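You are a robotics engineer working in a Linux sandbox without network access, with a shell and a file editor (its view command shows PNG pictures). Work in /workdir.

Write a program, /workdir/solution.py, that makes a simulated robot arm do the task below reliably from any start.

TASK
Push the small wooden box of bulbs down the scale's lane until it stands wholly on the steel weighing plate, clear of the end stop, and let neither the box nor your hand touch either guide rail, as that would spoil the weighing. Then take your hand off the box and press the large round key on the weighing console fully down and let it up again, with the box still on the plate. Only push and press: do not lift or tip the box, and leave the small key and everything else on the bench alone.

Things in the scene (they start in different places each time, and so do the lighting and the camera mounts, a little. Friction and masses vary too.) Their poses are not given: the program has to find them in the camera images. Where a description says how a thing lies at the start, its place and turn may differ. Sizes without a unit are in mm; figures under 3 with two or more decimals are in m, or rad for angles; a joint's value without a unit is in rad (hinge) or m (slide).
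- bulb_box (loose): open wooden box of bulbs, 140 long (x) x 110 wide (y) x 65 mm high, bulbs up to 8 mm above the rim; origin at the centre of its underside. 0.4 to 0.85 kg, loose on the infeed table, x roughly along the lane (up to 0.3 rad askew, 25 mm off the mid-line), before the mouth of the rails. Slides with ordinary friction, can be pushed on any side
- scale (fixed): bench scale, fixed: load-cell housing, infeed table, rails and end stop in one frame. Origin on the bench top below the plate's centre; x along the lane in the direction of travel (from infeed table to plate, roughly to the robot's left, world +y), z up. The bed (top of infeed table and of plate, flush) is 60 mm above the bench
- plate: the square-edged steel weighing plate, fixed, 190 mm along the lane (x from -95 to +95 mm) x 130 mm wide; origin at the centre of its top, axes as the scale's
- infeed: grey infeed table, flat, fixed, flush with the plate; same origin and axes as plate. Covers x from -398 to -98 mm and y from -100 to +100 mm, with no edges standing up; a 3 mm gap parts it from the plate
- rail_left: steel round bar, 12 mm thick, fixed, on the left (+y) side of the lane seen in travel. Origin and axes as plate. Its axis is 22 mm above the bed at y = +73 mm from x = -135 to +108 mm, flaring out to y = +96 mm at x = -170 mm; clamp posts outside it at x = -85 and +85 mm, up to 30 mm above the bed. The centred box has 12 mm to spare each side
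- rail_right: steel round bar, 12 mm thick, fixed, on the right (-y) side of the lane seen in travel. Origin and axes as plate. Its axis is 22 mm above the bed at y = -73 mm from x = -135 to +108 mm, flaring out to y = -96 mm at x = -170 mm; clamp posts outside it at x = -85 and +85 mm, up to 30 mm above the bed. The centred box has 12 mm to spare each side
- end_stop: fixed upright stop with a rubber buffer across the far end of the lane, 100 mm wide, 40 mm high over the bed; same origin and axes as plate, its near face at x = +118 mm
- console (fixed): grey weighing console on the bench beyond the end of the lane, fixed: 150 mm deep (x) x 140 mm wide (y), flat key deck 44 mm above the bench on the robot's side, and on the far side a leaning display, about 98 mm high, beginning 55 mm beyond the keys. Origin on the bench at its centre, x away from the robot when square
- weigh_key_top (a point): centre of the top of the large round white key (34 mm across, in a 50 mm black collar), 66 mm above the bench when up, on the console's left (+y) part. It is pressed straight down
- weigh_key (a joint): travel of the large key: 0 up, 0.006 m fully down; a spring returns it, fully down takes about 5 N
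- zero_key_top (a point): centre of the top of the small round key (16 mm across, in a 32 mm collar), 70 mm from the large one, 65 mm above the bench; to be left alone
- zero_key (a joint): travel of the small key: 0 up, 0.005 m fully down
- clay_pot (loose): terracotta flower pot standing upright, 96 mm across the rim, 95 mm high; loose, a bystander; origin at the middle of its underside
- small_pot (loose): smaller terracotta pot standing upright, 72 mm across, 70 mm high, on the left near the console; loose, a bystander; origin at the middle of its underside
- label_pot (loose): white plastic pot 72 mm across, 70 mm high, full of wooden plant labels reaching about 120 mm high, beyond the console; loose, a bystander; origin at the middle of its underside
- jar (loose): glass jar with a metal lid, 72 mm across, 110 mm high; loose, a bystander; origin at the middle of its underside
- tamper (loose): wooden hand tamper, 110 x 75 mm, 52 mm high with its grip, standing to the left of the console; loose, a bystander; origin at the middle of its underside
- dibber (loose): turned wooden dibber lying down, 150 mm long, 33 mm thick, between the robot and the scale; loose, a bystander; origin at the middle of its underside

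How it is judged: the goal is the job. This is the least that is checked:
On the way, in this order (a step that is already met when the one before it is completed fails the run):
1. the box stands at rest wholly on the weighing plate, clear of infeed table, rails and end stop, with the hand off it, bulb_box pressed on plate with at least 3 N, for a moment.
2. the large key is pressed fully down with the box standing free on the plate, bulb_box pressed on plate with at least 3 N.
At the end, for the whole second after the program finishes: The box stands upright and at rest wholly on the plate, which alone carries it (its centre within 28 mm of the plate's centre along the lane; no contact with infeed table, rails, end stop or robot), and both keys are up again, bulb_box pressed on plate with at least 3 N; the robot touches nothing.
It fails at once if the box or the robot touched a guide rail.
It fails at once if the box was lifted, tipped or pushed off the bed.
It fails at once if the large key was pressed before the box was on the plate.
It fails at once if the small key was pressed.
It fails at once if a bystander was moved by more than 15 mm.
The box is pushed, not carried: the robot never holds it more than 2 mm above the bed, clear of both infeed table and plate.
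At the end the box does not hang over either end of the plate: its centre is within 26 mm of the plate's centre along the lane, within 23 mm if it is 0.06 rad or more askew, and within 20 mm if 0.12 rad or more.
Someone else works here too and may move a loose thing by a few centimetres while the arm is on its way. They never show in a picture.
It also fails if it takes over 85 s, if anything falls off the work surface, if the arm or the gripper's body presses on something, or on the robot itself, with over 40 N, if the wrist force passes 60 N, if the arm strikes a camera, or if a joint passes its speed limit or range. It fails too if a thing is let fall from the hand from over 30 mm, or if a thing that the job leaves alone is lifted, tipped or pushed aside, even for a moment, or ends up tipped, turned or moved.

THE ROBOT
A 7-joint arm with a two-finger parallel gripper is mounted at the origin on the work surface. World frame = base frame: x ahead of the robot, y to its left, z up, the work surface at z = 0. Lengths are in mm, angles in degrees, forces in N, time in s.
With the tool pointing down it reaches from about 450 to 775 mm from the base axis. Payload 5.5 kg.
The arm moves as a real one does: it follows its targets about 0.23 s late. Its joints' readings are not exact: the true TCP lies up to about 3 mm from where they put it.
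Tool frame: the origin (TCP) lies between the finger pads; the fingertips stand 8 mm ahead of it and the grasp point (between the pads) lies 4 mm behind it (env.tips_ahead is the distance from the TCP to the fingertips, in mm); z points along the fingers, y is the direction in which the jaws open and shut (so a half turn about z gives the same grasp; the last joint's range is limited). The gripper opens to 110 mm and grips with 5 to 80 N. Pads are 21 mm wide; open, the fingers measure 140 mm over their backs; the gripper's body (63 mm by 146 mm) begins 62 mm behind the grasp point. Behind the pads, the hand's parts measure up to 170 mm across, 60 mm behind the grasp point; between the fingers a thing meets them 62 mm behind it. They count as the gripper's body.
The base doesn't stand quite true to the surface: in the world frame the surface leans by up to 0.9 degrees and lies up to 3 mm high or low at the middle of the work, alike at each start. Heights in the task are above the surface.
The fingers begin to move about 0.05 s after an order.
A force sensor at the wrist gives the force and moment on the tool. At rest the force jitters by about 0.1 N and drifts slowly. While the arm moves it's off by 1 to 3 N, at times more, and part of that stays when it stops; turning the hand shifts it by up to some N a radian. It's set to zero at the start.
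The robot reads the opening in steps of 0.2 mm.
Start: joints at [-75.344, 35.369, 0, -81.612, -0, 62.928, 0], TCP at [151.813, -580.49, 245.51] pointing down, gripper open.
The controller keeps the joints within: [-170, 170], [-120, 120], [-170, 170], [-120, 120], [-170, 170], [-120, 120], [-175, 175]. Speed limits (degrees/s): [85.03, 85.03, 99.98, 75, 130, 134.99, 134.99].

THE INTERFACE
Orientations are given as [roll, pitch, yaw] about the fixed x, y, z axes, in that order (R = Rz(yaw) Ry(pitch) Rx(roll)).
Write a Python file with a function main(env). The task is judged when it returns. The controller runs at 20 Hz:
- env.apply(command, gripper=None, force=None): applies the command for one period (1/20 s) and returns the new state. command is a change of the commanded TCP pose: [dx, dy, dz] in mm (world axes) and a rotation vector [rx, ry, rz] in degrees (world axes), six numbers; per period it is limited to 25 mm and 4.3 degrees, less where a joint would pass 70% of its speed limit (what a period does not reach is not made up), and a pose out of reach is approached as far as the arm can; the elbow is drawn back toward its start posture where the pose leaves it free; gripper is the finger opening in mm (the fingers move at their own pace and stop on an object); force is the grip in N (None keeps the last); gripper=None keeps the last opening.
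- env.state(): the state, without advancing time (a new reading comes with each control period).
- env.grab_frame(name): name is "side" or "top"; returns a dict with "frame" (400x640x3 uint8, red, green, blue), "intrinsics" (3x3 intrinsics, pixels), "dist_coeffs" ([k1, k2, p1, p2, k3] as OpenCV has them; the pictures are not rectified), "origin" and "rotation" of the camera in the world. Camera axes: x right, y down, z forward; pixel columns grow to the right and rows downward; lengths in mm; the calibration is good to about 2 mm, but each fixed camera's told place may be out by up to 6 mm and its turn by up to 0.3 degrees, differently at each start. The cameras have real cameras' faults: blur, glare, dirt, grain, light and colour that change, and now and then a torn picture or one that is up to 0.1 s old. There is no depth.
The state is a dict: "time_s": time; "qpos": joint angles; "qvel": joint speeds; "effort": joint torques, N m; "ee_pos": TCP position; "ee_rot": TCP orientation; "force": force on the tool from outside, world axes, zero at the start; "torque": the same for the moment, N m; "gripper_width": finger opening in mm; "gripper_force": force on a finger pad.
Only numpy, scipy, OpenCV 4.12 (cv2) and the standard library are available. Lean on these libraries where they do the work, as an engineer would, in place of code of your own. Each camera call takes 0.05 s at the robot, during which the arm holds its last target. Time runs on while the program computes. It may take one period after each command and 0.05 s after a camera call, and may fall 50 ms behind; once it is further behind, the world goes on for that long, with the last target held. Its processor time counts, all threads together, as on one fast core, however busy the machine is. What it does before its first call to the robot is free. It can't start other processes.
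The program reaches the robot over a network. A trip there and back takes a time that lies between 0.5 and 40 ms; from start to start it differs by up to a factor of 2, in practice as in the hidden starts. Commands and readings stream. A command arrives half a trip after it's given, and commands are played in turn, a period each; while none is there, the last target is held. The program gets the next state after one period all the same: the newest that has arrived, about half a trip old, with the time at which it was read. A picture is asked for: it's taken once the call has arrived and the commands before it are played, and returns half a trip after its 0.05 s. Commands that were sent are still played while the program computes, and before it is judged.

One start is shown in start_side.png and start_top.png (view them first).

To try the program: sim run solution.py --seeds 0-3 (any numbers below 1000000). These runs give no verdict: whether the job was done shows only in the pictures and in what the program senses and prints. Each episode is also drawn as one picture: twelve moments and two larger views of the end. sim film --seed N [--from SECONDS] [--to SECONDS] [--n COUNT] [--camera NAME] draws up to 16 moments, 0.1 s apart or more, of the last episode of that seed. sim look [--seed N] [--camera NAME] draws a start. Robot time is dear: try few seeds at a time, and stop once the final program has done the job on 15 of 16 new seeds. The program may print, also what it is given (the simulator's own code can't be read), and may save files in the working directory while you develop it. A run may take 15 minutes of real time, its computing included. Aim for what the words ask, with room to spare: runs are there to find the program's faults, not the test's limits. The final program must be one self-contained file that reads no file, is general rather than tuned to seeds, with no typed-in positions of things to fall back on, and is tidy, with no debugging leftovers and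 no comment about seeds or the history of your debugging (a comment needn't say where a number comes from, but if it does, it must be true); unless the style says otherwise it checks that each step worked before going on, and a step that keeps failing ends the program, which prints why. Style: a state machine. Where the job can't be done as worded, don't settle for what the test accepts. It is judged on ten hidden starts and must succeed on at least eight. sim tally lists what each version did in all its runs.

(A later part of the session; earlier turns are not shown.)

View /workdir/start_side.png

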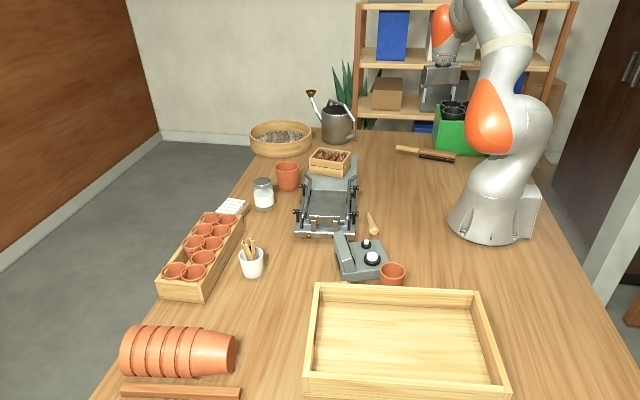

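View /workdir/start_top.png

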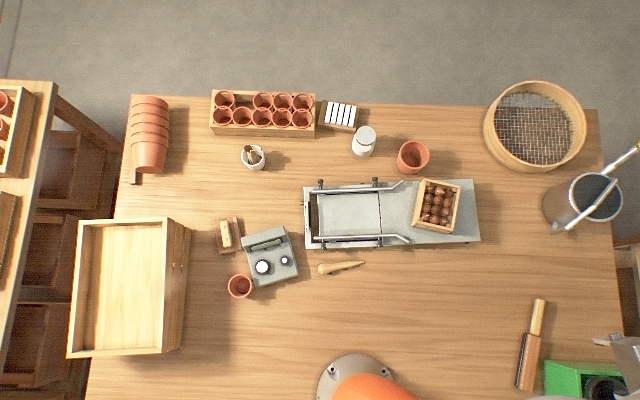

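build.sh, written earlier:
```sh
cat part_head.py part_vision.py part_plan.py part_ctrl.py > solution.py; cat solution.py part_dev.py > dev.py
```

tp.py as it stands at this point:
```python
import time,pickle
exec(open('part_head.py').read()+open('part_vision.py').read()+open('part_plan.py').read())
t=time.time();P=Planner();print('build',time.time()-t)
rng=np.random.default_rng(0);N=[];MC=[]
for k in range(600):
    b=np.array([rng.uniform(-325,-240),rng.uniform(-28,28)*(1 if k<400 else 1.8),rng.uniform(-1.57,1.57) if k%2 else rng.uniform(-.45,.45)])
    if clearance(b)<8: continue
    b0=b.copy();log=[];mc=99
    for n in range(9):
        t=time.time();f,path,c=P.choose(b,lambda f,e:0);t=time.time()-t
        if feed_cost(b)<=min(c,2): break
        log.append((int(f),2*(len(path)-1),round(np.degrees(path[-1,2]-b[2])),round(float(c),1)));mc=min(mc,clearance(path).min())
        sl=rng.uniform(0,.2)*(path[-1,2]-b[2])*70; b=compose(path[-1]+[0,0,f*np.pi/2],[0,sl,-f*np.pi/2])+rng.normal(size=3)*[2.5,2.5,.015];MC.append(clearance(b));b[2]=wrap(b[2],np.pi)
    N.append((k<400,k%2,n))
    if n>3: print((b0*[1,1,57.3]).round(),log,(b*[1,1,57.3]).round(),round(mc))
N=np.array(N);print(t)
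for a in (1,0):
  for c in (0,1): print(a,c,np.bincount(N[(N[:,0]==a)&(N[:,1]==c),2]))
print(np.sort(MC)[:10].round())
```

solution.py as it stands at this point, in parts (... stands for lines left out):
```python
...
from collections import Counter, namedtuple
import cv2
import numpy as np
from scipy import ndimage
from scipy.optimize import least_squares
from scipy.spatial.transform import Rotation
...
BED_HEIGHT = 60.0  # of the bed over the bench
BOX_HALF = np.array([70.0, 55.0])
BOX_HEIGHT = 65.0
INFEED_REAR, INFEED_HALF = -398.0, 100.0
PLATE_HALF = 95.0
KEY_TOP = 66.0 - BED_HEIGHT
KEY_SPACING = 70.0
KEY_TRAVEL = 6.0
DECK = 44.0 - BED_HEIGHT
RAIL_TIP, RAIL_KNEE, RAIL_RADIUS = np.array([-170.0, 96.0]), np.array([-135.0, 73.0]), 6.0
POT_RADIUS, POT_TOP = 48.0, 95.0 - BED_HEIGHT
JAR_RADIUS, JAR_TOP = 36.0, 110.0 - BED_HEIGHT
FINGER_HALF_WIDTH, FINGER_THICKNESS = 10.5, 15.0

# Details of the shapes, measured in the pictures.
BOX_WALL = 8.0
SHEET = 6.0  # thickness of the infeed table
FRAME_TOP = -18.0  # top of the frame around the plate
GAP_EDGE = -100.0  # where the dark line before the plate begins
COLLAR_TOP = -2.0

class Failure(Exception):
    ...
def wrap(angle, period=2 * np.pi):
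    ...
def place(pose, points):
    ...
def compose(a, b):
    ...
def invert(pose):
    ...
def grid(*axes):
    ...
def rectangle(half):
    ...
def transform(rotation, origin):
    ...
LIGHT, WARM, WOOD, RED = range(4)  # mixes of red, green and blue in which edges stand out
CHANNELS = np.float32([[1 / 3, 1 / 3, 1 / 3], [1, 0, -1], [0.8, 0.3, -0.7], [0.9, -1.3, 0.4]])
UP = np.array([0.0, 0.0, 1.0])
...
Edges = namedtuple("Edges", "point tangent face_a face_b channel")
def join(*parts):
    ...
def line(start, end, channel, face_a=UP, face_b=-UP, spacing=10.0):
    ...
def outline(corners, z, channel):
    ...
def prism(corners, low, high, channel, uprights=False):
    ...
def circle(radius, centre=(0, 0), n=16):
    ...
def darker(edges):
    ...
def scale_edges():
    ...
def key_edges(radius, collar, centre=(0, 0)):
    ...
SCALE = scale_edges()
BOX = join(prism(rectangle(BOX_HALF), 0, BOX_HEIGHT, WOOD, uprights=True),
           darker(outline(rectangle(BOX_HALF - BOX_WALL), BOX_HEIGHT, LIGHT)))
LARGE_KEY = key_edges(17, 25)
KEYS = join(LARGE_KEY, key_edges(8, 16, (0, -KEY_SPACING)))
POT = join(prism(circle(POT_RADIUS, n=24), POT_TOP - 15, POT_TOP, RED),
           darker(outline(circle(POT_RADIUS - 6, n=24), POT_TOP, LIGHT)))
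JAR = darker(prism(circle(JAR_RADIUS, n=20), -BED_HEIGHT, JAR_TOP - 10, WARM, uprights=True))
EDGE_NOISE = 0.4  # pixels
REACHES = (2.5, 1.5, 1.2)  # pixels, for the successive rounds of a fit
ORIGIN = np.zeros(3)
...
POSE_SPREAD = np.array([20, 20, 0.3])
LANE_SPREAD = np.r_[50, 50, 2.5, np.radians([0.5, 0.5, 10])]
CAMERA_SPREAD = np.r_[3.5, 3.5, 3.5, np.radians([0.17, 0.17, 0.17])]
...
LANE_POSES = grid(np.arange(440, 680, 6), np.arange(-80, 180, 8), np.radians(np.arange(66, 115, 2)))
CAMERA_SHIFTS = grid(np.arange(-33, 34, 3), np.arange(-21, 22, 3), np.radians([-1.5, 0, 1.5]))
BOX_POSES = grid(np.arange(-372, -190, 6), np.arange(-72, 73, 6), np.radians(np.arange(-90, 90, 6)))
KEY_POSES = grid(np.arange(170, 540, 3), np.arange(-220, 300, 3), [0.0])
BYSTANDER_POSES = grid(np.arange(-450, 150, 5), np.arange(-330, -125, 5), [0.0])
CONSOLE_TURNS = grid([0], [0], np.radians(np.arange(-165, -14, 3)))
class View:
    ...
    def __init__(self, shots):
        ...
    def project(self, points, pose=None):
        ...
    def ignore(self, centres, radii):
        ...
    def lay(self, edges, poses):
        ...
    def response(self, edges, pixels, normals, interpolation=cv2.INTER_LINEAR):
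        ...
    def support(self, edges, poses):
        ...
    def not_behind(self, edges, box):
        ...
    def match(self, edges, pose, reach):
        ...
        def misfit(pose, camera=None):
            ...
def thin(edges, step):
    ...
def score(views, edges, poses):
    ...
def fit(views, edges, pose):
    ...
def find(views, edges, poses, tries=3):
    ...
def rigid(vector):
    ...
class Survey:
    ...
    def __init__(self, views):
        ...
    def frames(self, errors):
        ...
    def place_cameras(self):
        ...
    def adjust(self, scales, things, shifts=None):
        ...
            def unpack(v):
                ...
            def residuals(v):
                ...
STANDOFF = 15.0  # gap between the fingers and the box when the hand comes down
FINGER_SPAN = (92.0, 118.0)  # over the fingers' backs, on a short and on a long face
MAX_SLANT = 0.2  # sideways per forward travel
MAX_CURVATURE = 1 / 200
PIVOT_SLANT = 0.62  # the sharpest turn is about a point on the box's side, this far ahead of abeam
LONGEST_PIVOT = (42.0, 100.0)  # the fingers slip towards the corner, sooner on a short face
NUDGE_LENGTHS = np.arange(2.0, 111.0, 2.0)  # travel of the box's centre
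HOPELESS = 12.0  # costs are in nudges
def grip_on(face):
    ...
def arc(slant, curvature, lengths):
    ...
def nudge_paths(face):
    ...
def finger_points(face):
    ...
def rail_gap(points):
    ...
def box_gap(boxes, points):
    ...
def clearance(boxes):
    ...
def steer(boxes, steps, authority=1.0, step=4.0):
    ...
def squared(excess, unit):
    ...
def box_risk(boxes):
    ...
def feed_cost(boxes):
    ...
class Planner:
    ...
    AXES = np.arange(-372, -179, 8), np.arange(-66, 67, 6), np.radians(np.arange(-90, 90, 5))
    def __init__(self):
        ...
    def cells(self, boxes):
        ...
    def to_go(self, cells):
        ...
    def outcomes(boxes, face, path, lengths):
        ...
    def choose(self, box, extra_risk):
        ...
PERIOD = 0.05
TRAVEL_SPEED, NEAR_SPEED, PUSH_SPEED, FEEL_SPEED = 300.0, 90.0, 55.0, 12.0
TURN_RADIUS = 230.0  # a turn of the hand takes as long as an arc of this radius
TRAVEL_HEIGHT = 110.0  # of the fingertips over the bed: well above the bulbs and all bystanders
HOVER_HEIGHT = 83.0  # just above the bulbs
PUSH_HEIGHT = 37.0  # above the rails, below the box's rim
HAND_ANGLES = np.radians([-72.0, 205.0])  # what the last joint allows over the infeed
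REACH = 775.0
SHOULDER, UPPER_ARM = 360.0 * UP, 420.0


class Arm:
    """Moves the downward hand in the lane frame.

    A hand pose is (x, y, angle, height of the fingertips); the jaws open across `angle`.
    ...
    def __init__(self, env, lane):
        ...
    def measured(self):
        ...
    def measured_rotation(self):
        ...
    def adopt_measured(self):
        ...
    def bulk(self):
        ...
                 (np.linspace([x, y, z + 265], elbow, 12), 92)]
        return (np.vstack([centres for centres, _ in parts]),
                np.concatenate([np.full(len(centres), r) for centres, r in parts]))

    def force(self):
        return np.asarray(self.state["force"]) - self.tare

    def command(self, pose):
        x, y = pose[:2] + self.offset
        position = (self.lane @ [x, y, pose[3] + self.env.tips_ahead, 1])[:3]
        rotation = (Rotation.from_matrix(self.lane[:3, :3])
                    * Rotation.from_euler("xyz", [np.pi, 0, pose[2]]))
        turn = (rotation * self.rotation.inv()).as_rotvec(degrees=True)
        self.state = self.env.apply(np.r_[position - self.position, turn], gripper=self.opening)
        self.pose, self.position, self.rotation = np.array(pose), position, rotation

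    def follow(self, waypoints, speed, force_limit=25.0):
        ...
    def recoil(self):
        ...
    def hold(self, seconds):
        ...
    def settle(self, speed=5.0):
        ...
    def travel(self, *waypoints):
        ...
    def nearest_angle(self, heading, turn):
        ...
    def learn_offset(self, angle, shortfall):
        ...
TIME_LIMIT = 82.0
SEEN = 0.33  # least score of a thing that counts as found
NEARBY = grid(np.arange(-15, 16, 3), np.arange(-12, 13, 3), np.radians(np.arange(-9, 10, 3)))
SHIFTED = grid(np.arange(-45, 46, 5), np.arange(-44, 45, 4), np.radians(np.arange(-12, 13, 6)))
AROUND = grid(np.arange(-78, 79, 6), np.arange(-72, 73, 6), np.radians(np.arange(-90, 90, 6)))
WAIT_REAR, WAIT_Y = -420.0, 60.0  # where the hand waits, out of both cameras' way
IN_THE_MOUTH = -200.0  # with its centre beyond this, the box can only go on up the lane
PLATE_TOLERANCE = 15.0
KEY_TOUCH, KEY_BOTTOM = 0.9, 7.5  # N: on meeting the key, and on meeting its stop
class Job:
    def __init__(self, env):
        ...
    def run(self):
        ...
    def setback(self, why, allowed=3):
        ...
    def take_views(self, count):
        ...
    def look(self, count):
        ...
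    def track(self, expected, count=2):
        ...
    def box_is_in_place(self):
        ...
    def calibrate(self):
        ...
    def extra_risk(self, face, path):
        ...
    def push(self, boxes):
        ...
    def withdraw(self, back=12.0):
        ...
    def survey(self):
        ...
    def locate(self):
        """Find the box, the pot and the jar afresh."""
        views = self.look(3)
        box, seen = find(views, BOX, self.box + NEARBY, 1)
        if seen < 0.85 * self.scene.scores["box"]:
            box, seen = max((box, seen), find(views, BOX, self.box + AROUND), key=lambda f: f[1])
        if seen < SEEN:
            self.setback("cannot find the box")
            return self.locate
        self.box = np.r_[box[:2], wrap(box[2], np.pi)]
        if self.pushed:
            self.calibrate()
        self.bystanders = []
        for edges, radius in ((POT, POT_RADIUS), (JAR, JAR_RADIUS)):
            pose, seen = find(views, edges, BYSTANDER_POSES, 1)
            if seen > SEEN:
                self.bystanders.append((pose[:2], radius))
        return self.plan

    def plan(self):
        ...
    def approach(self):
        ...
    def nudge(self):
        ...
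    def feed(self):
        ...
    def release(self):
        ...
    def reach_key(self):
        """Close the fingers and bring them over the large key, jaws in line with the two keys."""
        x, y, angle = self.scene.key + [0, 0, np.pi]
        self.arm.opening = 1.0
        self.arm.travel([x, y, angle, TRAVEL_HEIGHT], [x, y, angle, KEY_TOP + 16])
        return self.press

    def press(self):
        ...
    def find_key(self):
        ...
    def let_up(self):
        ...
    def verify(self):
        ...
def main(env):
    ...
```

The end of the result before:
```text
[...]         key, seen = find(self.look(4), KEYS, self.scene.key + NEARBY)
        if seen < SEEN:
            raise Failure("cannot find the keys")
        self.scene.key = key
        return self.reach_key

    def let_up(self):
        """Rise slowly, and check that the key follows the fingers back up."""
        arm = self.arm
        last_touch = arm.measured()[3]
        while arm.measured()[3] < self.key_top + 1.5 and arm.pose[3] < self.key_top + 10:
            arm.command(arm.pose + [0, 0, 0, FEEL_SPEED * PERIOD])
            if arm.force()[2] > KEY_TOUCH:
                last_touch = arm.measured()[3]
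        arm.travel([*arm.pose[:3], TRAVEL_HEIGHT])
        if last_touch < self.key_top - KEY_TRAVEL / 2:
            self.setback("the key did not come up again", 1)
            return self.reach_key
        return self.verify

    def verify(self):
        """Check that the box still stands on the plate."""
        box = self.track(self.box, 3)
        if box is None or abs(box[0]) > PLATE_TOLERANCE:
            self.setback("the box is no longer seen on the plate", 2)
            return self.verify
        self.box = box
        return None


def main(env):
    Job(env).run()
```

```bash
cd /workdir; python3 - <<'E'
s=open('part_ctrl.py').read()
s=s.replace('''        self.arm.travel([x, y, angle, TRAVEL_HEIGHT], [x, y, angle, KEY_TOP + 16])
''','''        self.arm.travel([x, y, angle, TRAVEL_HEIGHT])
        self.arm.travel([x, y, angle, KEY_TOP + 16])
        self.arm.zero_force()
''')
s=s.replace('''    def command(self, pose):''','''    def zero_force(self):
        """Take the mean force over a moment at rest as zero."""
        readings = []
        for _ in range(5):
            self.command(self.pose)
            readings.append(self.state["force"])
        self.tare = np.mean(readings, 0)

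    def command(self, pose):''')
s=s.replace("box, seen = find(views, BOX, self.box + NEARBY, 1)\n        if seen < 0.85","box, seen = find(views, BOX, self.box + SHIFTED, 2)\n        if seen < 0.85")
s=s.replace("SHOULDER, UPPER_ARM = 360.0 * UP, 420.0","SHOULDER, UPPER_ARM = 360.0 * UP, 420.0  # only for blanking the arm out of the pictures")
open('part_ctrl.py','w').write(s)
s=open('part_head.py').read().replace('measured in the pictures','estimated from the pictures');open('part_head.py','w').write(s)
E
sh build.sh; md5sum solution.py; for r in 5000-5003 5004-5007; do sim run solution.py --seeds $r; done | tee final1.log
```

```text
2c1e58caff96c3fd574d603ae2f4978f  solution.py
seed 5000: ran (33.42 s, 0.88 s of it while the program computed)
  peaks (forces smoothed over 0.04 s; joint_speed as a share of its limit): {'wrist_N': 15.17, 'joint_speed': 0.39}
  printed:
    Done: the box stands +2 mm from the plate's centre, was never seen nearer than 10 mm to a rail, and the weigh key went down 6.3 mm and came up again.
seed 5001: ran (44.32 s, 1.36 s of it while the program computed)
  peaks (forces smoothed over 0.04 s; joint_speed as a share of its limit): {'wrist_N': 14.54, 'joint_speed': 0.54}
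  printed:
    Done: the box stands +1 mm from the plate's centre, was never seen nearer than 11 mm to a rail, and the weigh key went down 6.2 mm and came up again.
seed 5002: ran (35.48 s, 0.88 s of it while the program computed)
  peaks (forces smoothed over 0.04 s; joint_speed as a share of its limit): {'wrist_N': 13.74, 'joint_speed': 0.4}
  printed:
    Done: the box stands -1 mm from the plate's centre, was never seen nearer than 11 mm to a rail, and the weigh key went down 6.3 mm and came up again.
seed 5003: ran (57.41 s, 1.53 s of it while the program computed)
  peaks (forces smoothed over 0.04 s; joint_speed as a share of its limit): {'wrist_N': 14.34, 'joint_speed': 0.53}
  printed:
    Done: the box stands +1 mm from the plate's centre, was never seen nearer than 11 mm to a rail, and the weigh key went down 6.4 mm and came up again.
seed 5000 drawn, picture: /workdir/pics/film_37_5000.png
seed 5001 drawn, picture: /workdir/pics/film_37_5001.png
seed 5002 drawn, picture: /workdir/pics/film_37_5002.png
seed 5003 drawn, picture: /workdir/pics/film_37_5003.png
4 run
seed 5004: ran (35.28 s, 0.96 s of it while the program computed)
  peaks (forces smoothed over 0.04 s; joint_speed as a share of its limit): {'wrist_N': 13.98, 'joint_speed': 0.38}
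  printed:
    Done: the box stands +1 mm from the plate's centre, was never seen nearer than 11 mm to a rail, and the weigh key went down 6.5 mm and came up again.
seed 5005: ran (53.96 s, 1.44 s of it while the program computed)
  peaks (forces smoothed over 0.04 s; joint_speed as a share of its limit): {'wrist_N': 14.22, 'joint_speed': 0.54}
  printed:
    Done: the box stands -1 mm from the plate's centre, was never seen nearer than 11 mm to a rail, and the weigh key went down 6.4 mm and came up again.
seed 5006: ran (65.46 s, 1.53 s of it while the program computed)
  peaks (forces smoothed over 0.04 s; joint_speed as a share of its limit): {'wrist_N': 15.59, 'joint_speed': 0.57}
  printed:
    Done: the box stands -0 mm from the plate's centre, was never seen nearer than 11 mm to a rail, and the weigh key went down 6.3 mm and came up again.
seed 5007: ran (35.89 s, 0.93 s of it while the program computed)
  peaks (forces smoothed over 0.04 s; joint_speed as a share of its limit): {'wrist_N': 14.14, 'joint_speed': 0.41}
  printed:
    Done: the box stands +1 mm from the plate's centre, was never seen nearer than 11 mm to a rail, and the weigh key went down 6.4 mm and came up again.
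seed 5004 drawn, picture: /workdir/pics/film_41_5004.png
seed 5005 drawn, picture: /workdir/pics/film_41_5005.png
seed 5006 drawn, picture: /workdir/pics/film_41_5006.png
seed 5007 drawn, picture: /workdir/pics/film_41_5007.png
4 run
```

```bash
cd /workdir; for r in 5008-5011 5012-5015; do sim run solution.py --seeds $r; done | tee final2.log; python3 - <<'E'
import cv2,glob,numpy as np
T=[]
for s in range(5000,5016):
    im=cv2.imread(glob.glob(f'/workdir/pics/film_*_{s}.png')[0])[675:,:600][130:330,130:530]
    im=cv2.resize(im,None,fx=1.2,fy=1.2,interpolation=cv2.INTER_CUBIC);cv2.putText(im,str(s),(5,20),0,.7,(255,0,0),2);T.append(im)
cv2.imwrite('/workdir/pics/T.png',np.vstack([np.hstack(T[i:i+4]) for i in range(0,16,4)]))
E
sim film --seed 5006 --from 3 --to 63 --n 16 --camera side; sim tally
```

View /workdir/pics/T.png

```text
seed 5008: ran (44.51 s, 1.12 s of it while the program computed)
  peaks (forces smoothed over 0.04 s; joint_speed as a share of its limit): {'wrist_N': 13.6, 'joint_speed': 0.54}
  printed:
    Done: the box stands -0 mm from the plate's centre, was never seen nearer than 11 mm to a rail, and the weigh key went down 6.2 mm and came up again.
seed 5009: ran (44.43 s, 1.07 s of it while the program computed)
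  peaks (forces smoothed over 0.04 s; joint_speed as a share of its limit): {'wrist_N': 13.18, 'joint_speed': 0.58}
  printed:
    Done: the box stands -1 mm from the plate's centre, was never seen nearer than 11 mm to a rail, and the weigh key went down 6.4 mm and came up again.
seed 5010: ran (54.73 s, 1.26 s of it while the program computed)
  peaks (forces smoothed over 0.04 s; joint_speed as a share of its limit): {'wrist_N': 14.05, 'joint_speed': 0.53}
  printed:
    Done: the box stands +2 mm from the plate's centre, was never seen nearer than 11 mm to a rail, and the weigh key went down 6.3 mm and came up again.
seed 5011: ran (34.1 s, 1.36 s of it while the program computed)
  peaks (forces smoothed over 0.04 s; joint_speed as a share of its limit): {'wrist_N': 13.8, 'joint_speed': 0.44}
  printed:
    Done: the box stands -2 mm from the plate's centre, was never seen nearer than 10 mm to a rail, and the weigh key went down 6.1 mm and came up again.
seed 5008 drawn, picture: /workdir/pics/film_45_5008.png
seed 5009 drawn, picture: /workdir/pics/film_45_5009.png
seed 5010 drawn, picture: /workdir/pics/film_45_5010.png
seed 5011 drawn, picture: /workdir/pics/film_45_5011.png
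4 run
seed 5012: ran (34.95 s, 1.14 s of it while the program computed)
  peaks (forces smoothed over 0.04 s; joint_speed as a share of its limit): {'wrist_N': 13.01, 'joint_speed': 0.58}
  printed:
    Done: the box stands +1 mm from the plate's centre, was never seen nearer than 11 mm to a rail, and the weigh key went down 6.2 mm and came up again.
seed 5013: ran (35.05 s, 1.03 s of it while the program computed)
  peaks (forces smoothed over 0.04 s; joint_speed as a share of its limit): {'wrist_N': 13.95, 'joint_speed': 0.4}
  printed:
    Done: the box stands -0 mm from the plate's centre, was never seen nearer than 11 mm to a rail, and the weigh key went down 6.2 mm and came up again.
seed 5014: ran (58.74 s, 1.22 s of it while the program computed)
  peaks (forces smoothed over 0.04 s; joint_speed as a share of its limit): {'wrist_N': 15.15, 'joint_speed': 0.53}
  printed:
    Done: the box stands -1 mm from the plate's centre, was never seen nearer than 11 mm to a rail, and the weigh key went down 6.4 mm and came up again.
seed 5015: ran (59.03 s, 1.22 s of it while the program computed)
  peaks (forces smoothed over 0.04 s; joint_speed as a share of its limit): {'wrist_N': 14.67, 'joint_speed': 0.53}
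  printed:
    Done: the box stands +1 mm from the plate's centre, was never seen nearer than 11 mm to a rail, and the weigh key went down 6.3 mm and came up again.
seed 5012 drawn, picture: /workdir/pics/film_49_5012.png
seed 5013 drawn, picture: /workdir/pics/film_49_5013.png
seed 5014 drawn, picture: /workdir/pics/film_49_5014.png
seed 5015 drawn, picture: /workdir/pics/film_49_5015.png
4 run
picture: /workdir/pics/part_1_5006.png
version 1, cap.py: 6 runs, on seeds 0-5; peak wrist force 0 N, highest fall 0 mm, largest shift of a thing to be left alone 0 mm
version 2, cap.py: 10 runs, on seeds 9,11-13,18,20,22-23,31,35; peak wrist force 0 N, highest fall 0 mm, largest shift of a thing to be left alone 0 mm
version 3, hand.py: 1 runs, on seeds 3; peak wrist force 1 N, highest fall 0 mm, largest shift of a thing to be left alone 0 mm
version 4, dev.py: 2 runs, on seeds 3-4; peak wrist force 32 N, highest fall 0 mm, largest shift of a thing to be left alone 0 mm
version 5, dev.py: 3 runs, on seeds 11-13; peak wrist force 13 N, highest fall 0 mm, largest shift of a thing to be left alone 0 mm
version 6, dev.py: 6 runs, on seeds 20-25; peak wrist force 15 N, highest fall 0 mm, largest shift of a thing to be left alone 0 mm
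version 7, dev.py: 4 runs, on seeds 104,116,149,190; peak wrist force 15 N, highest fall 0 mm, largest shift of a thing to be left alone 0 mm
version 8, fault.py: 1 runs, on seeds 9; peak wrist force 27 N, highest fall 0 mm, largest shift of a thing to be left alone 0 mm
version 9, solution.py as it stands: 16 runs, on seeds 5000-5015; peak wrist force 16 N, highest fall 0 mm, largest shift of a thing to be left alone 0 mm
```

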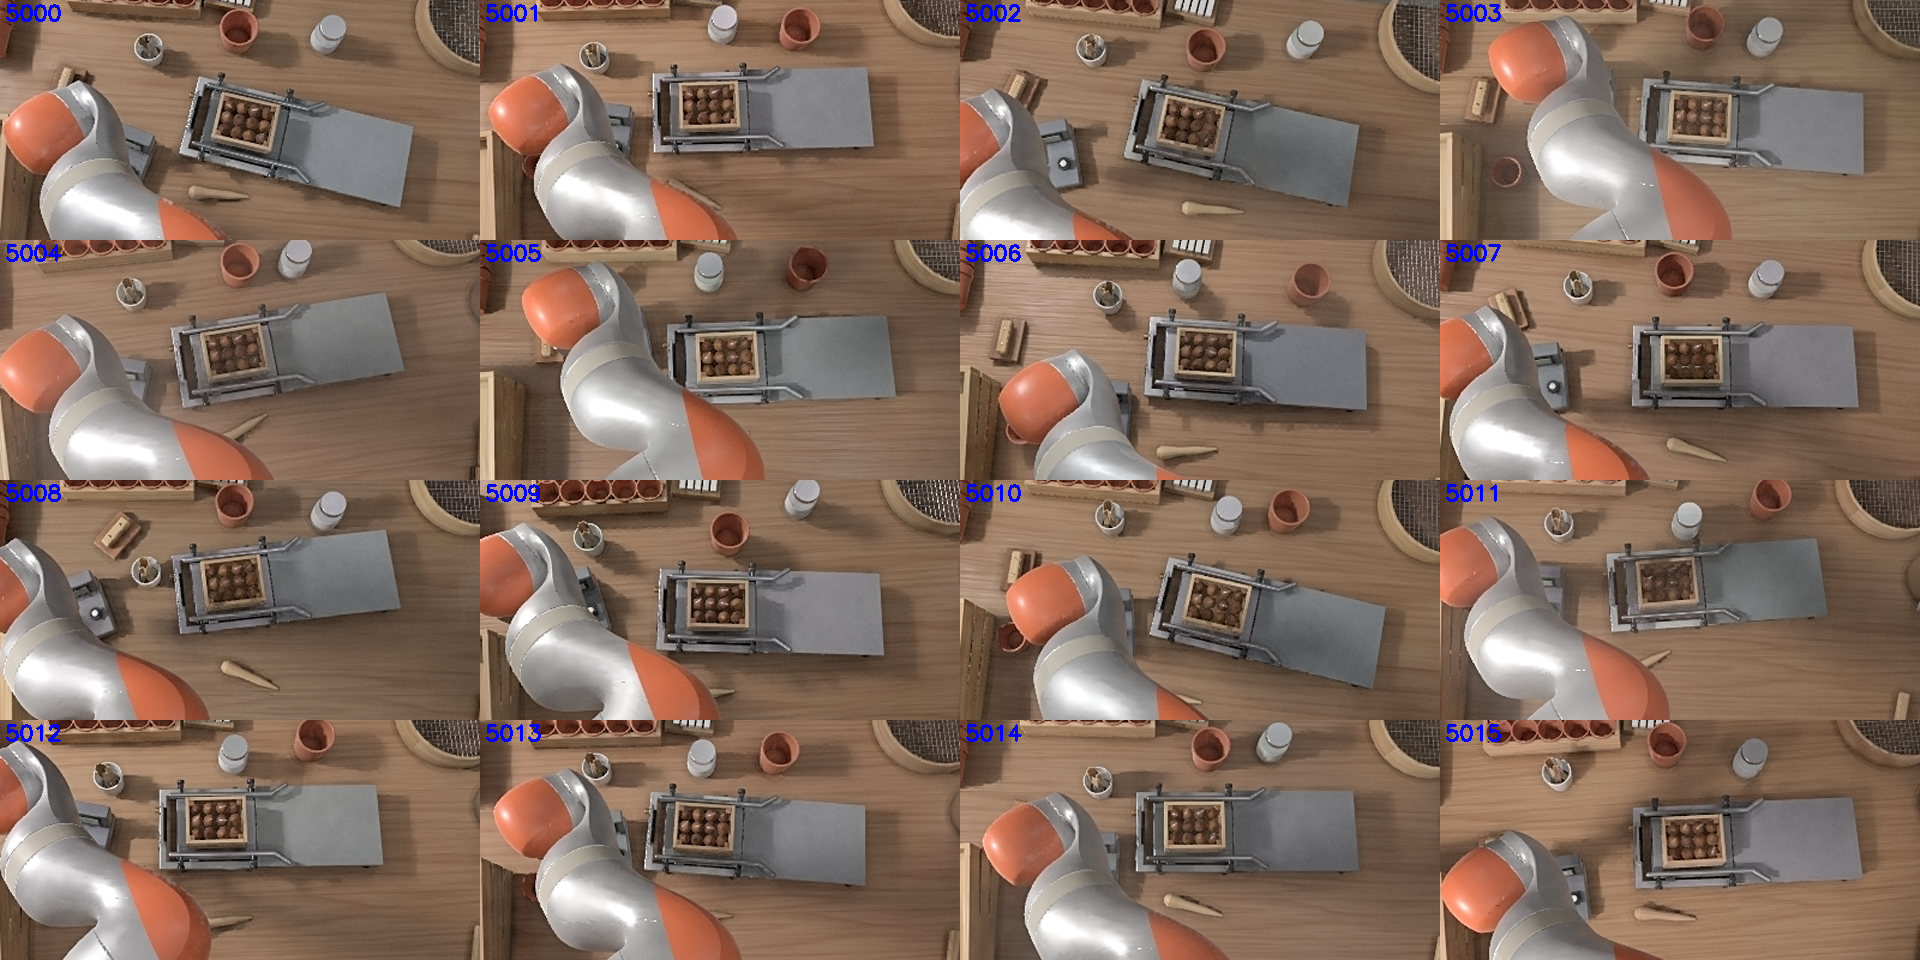

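View /workdir/pics/part_1_5006.png

```bash
cd /workdir; mkdir -p dev_files; for f in *; do case $f in solution.py|start_*.png|pics|dev_files) ;; *) mv $f dev_files/;; esac; done; ls; md5sum solution.py; grep -n -i -E "seed|open\(|pickle|debug" solution.py
```

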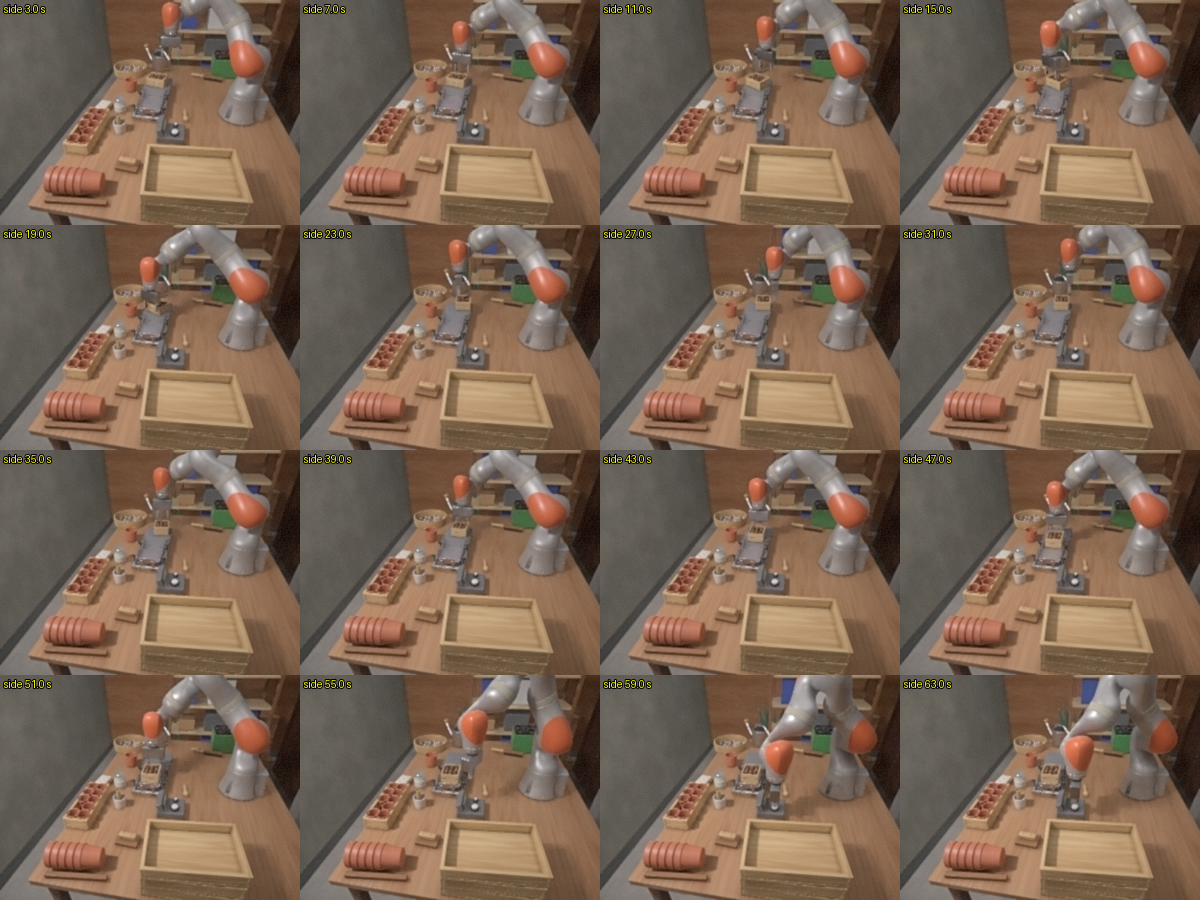

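```text
dev_files
pics
solution.py
start_side.png
start_top.png
2c1e58caff96c3fd574d603ae2f4978f  solution.py
```

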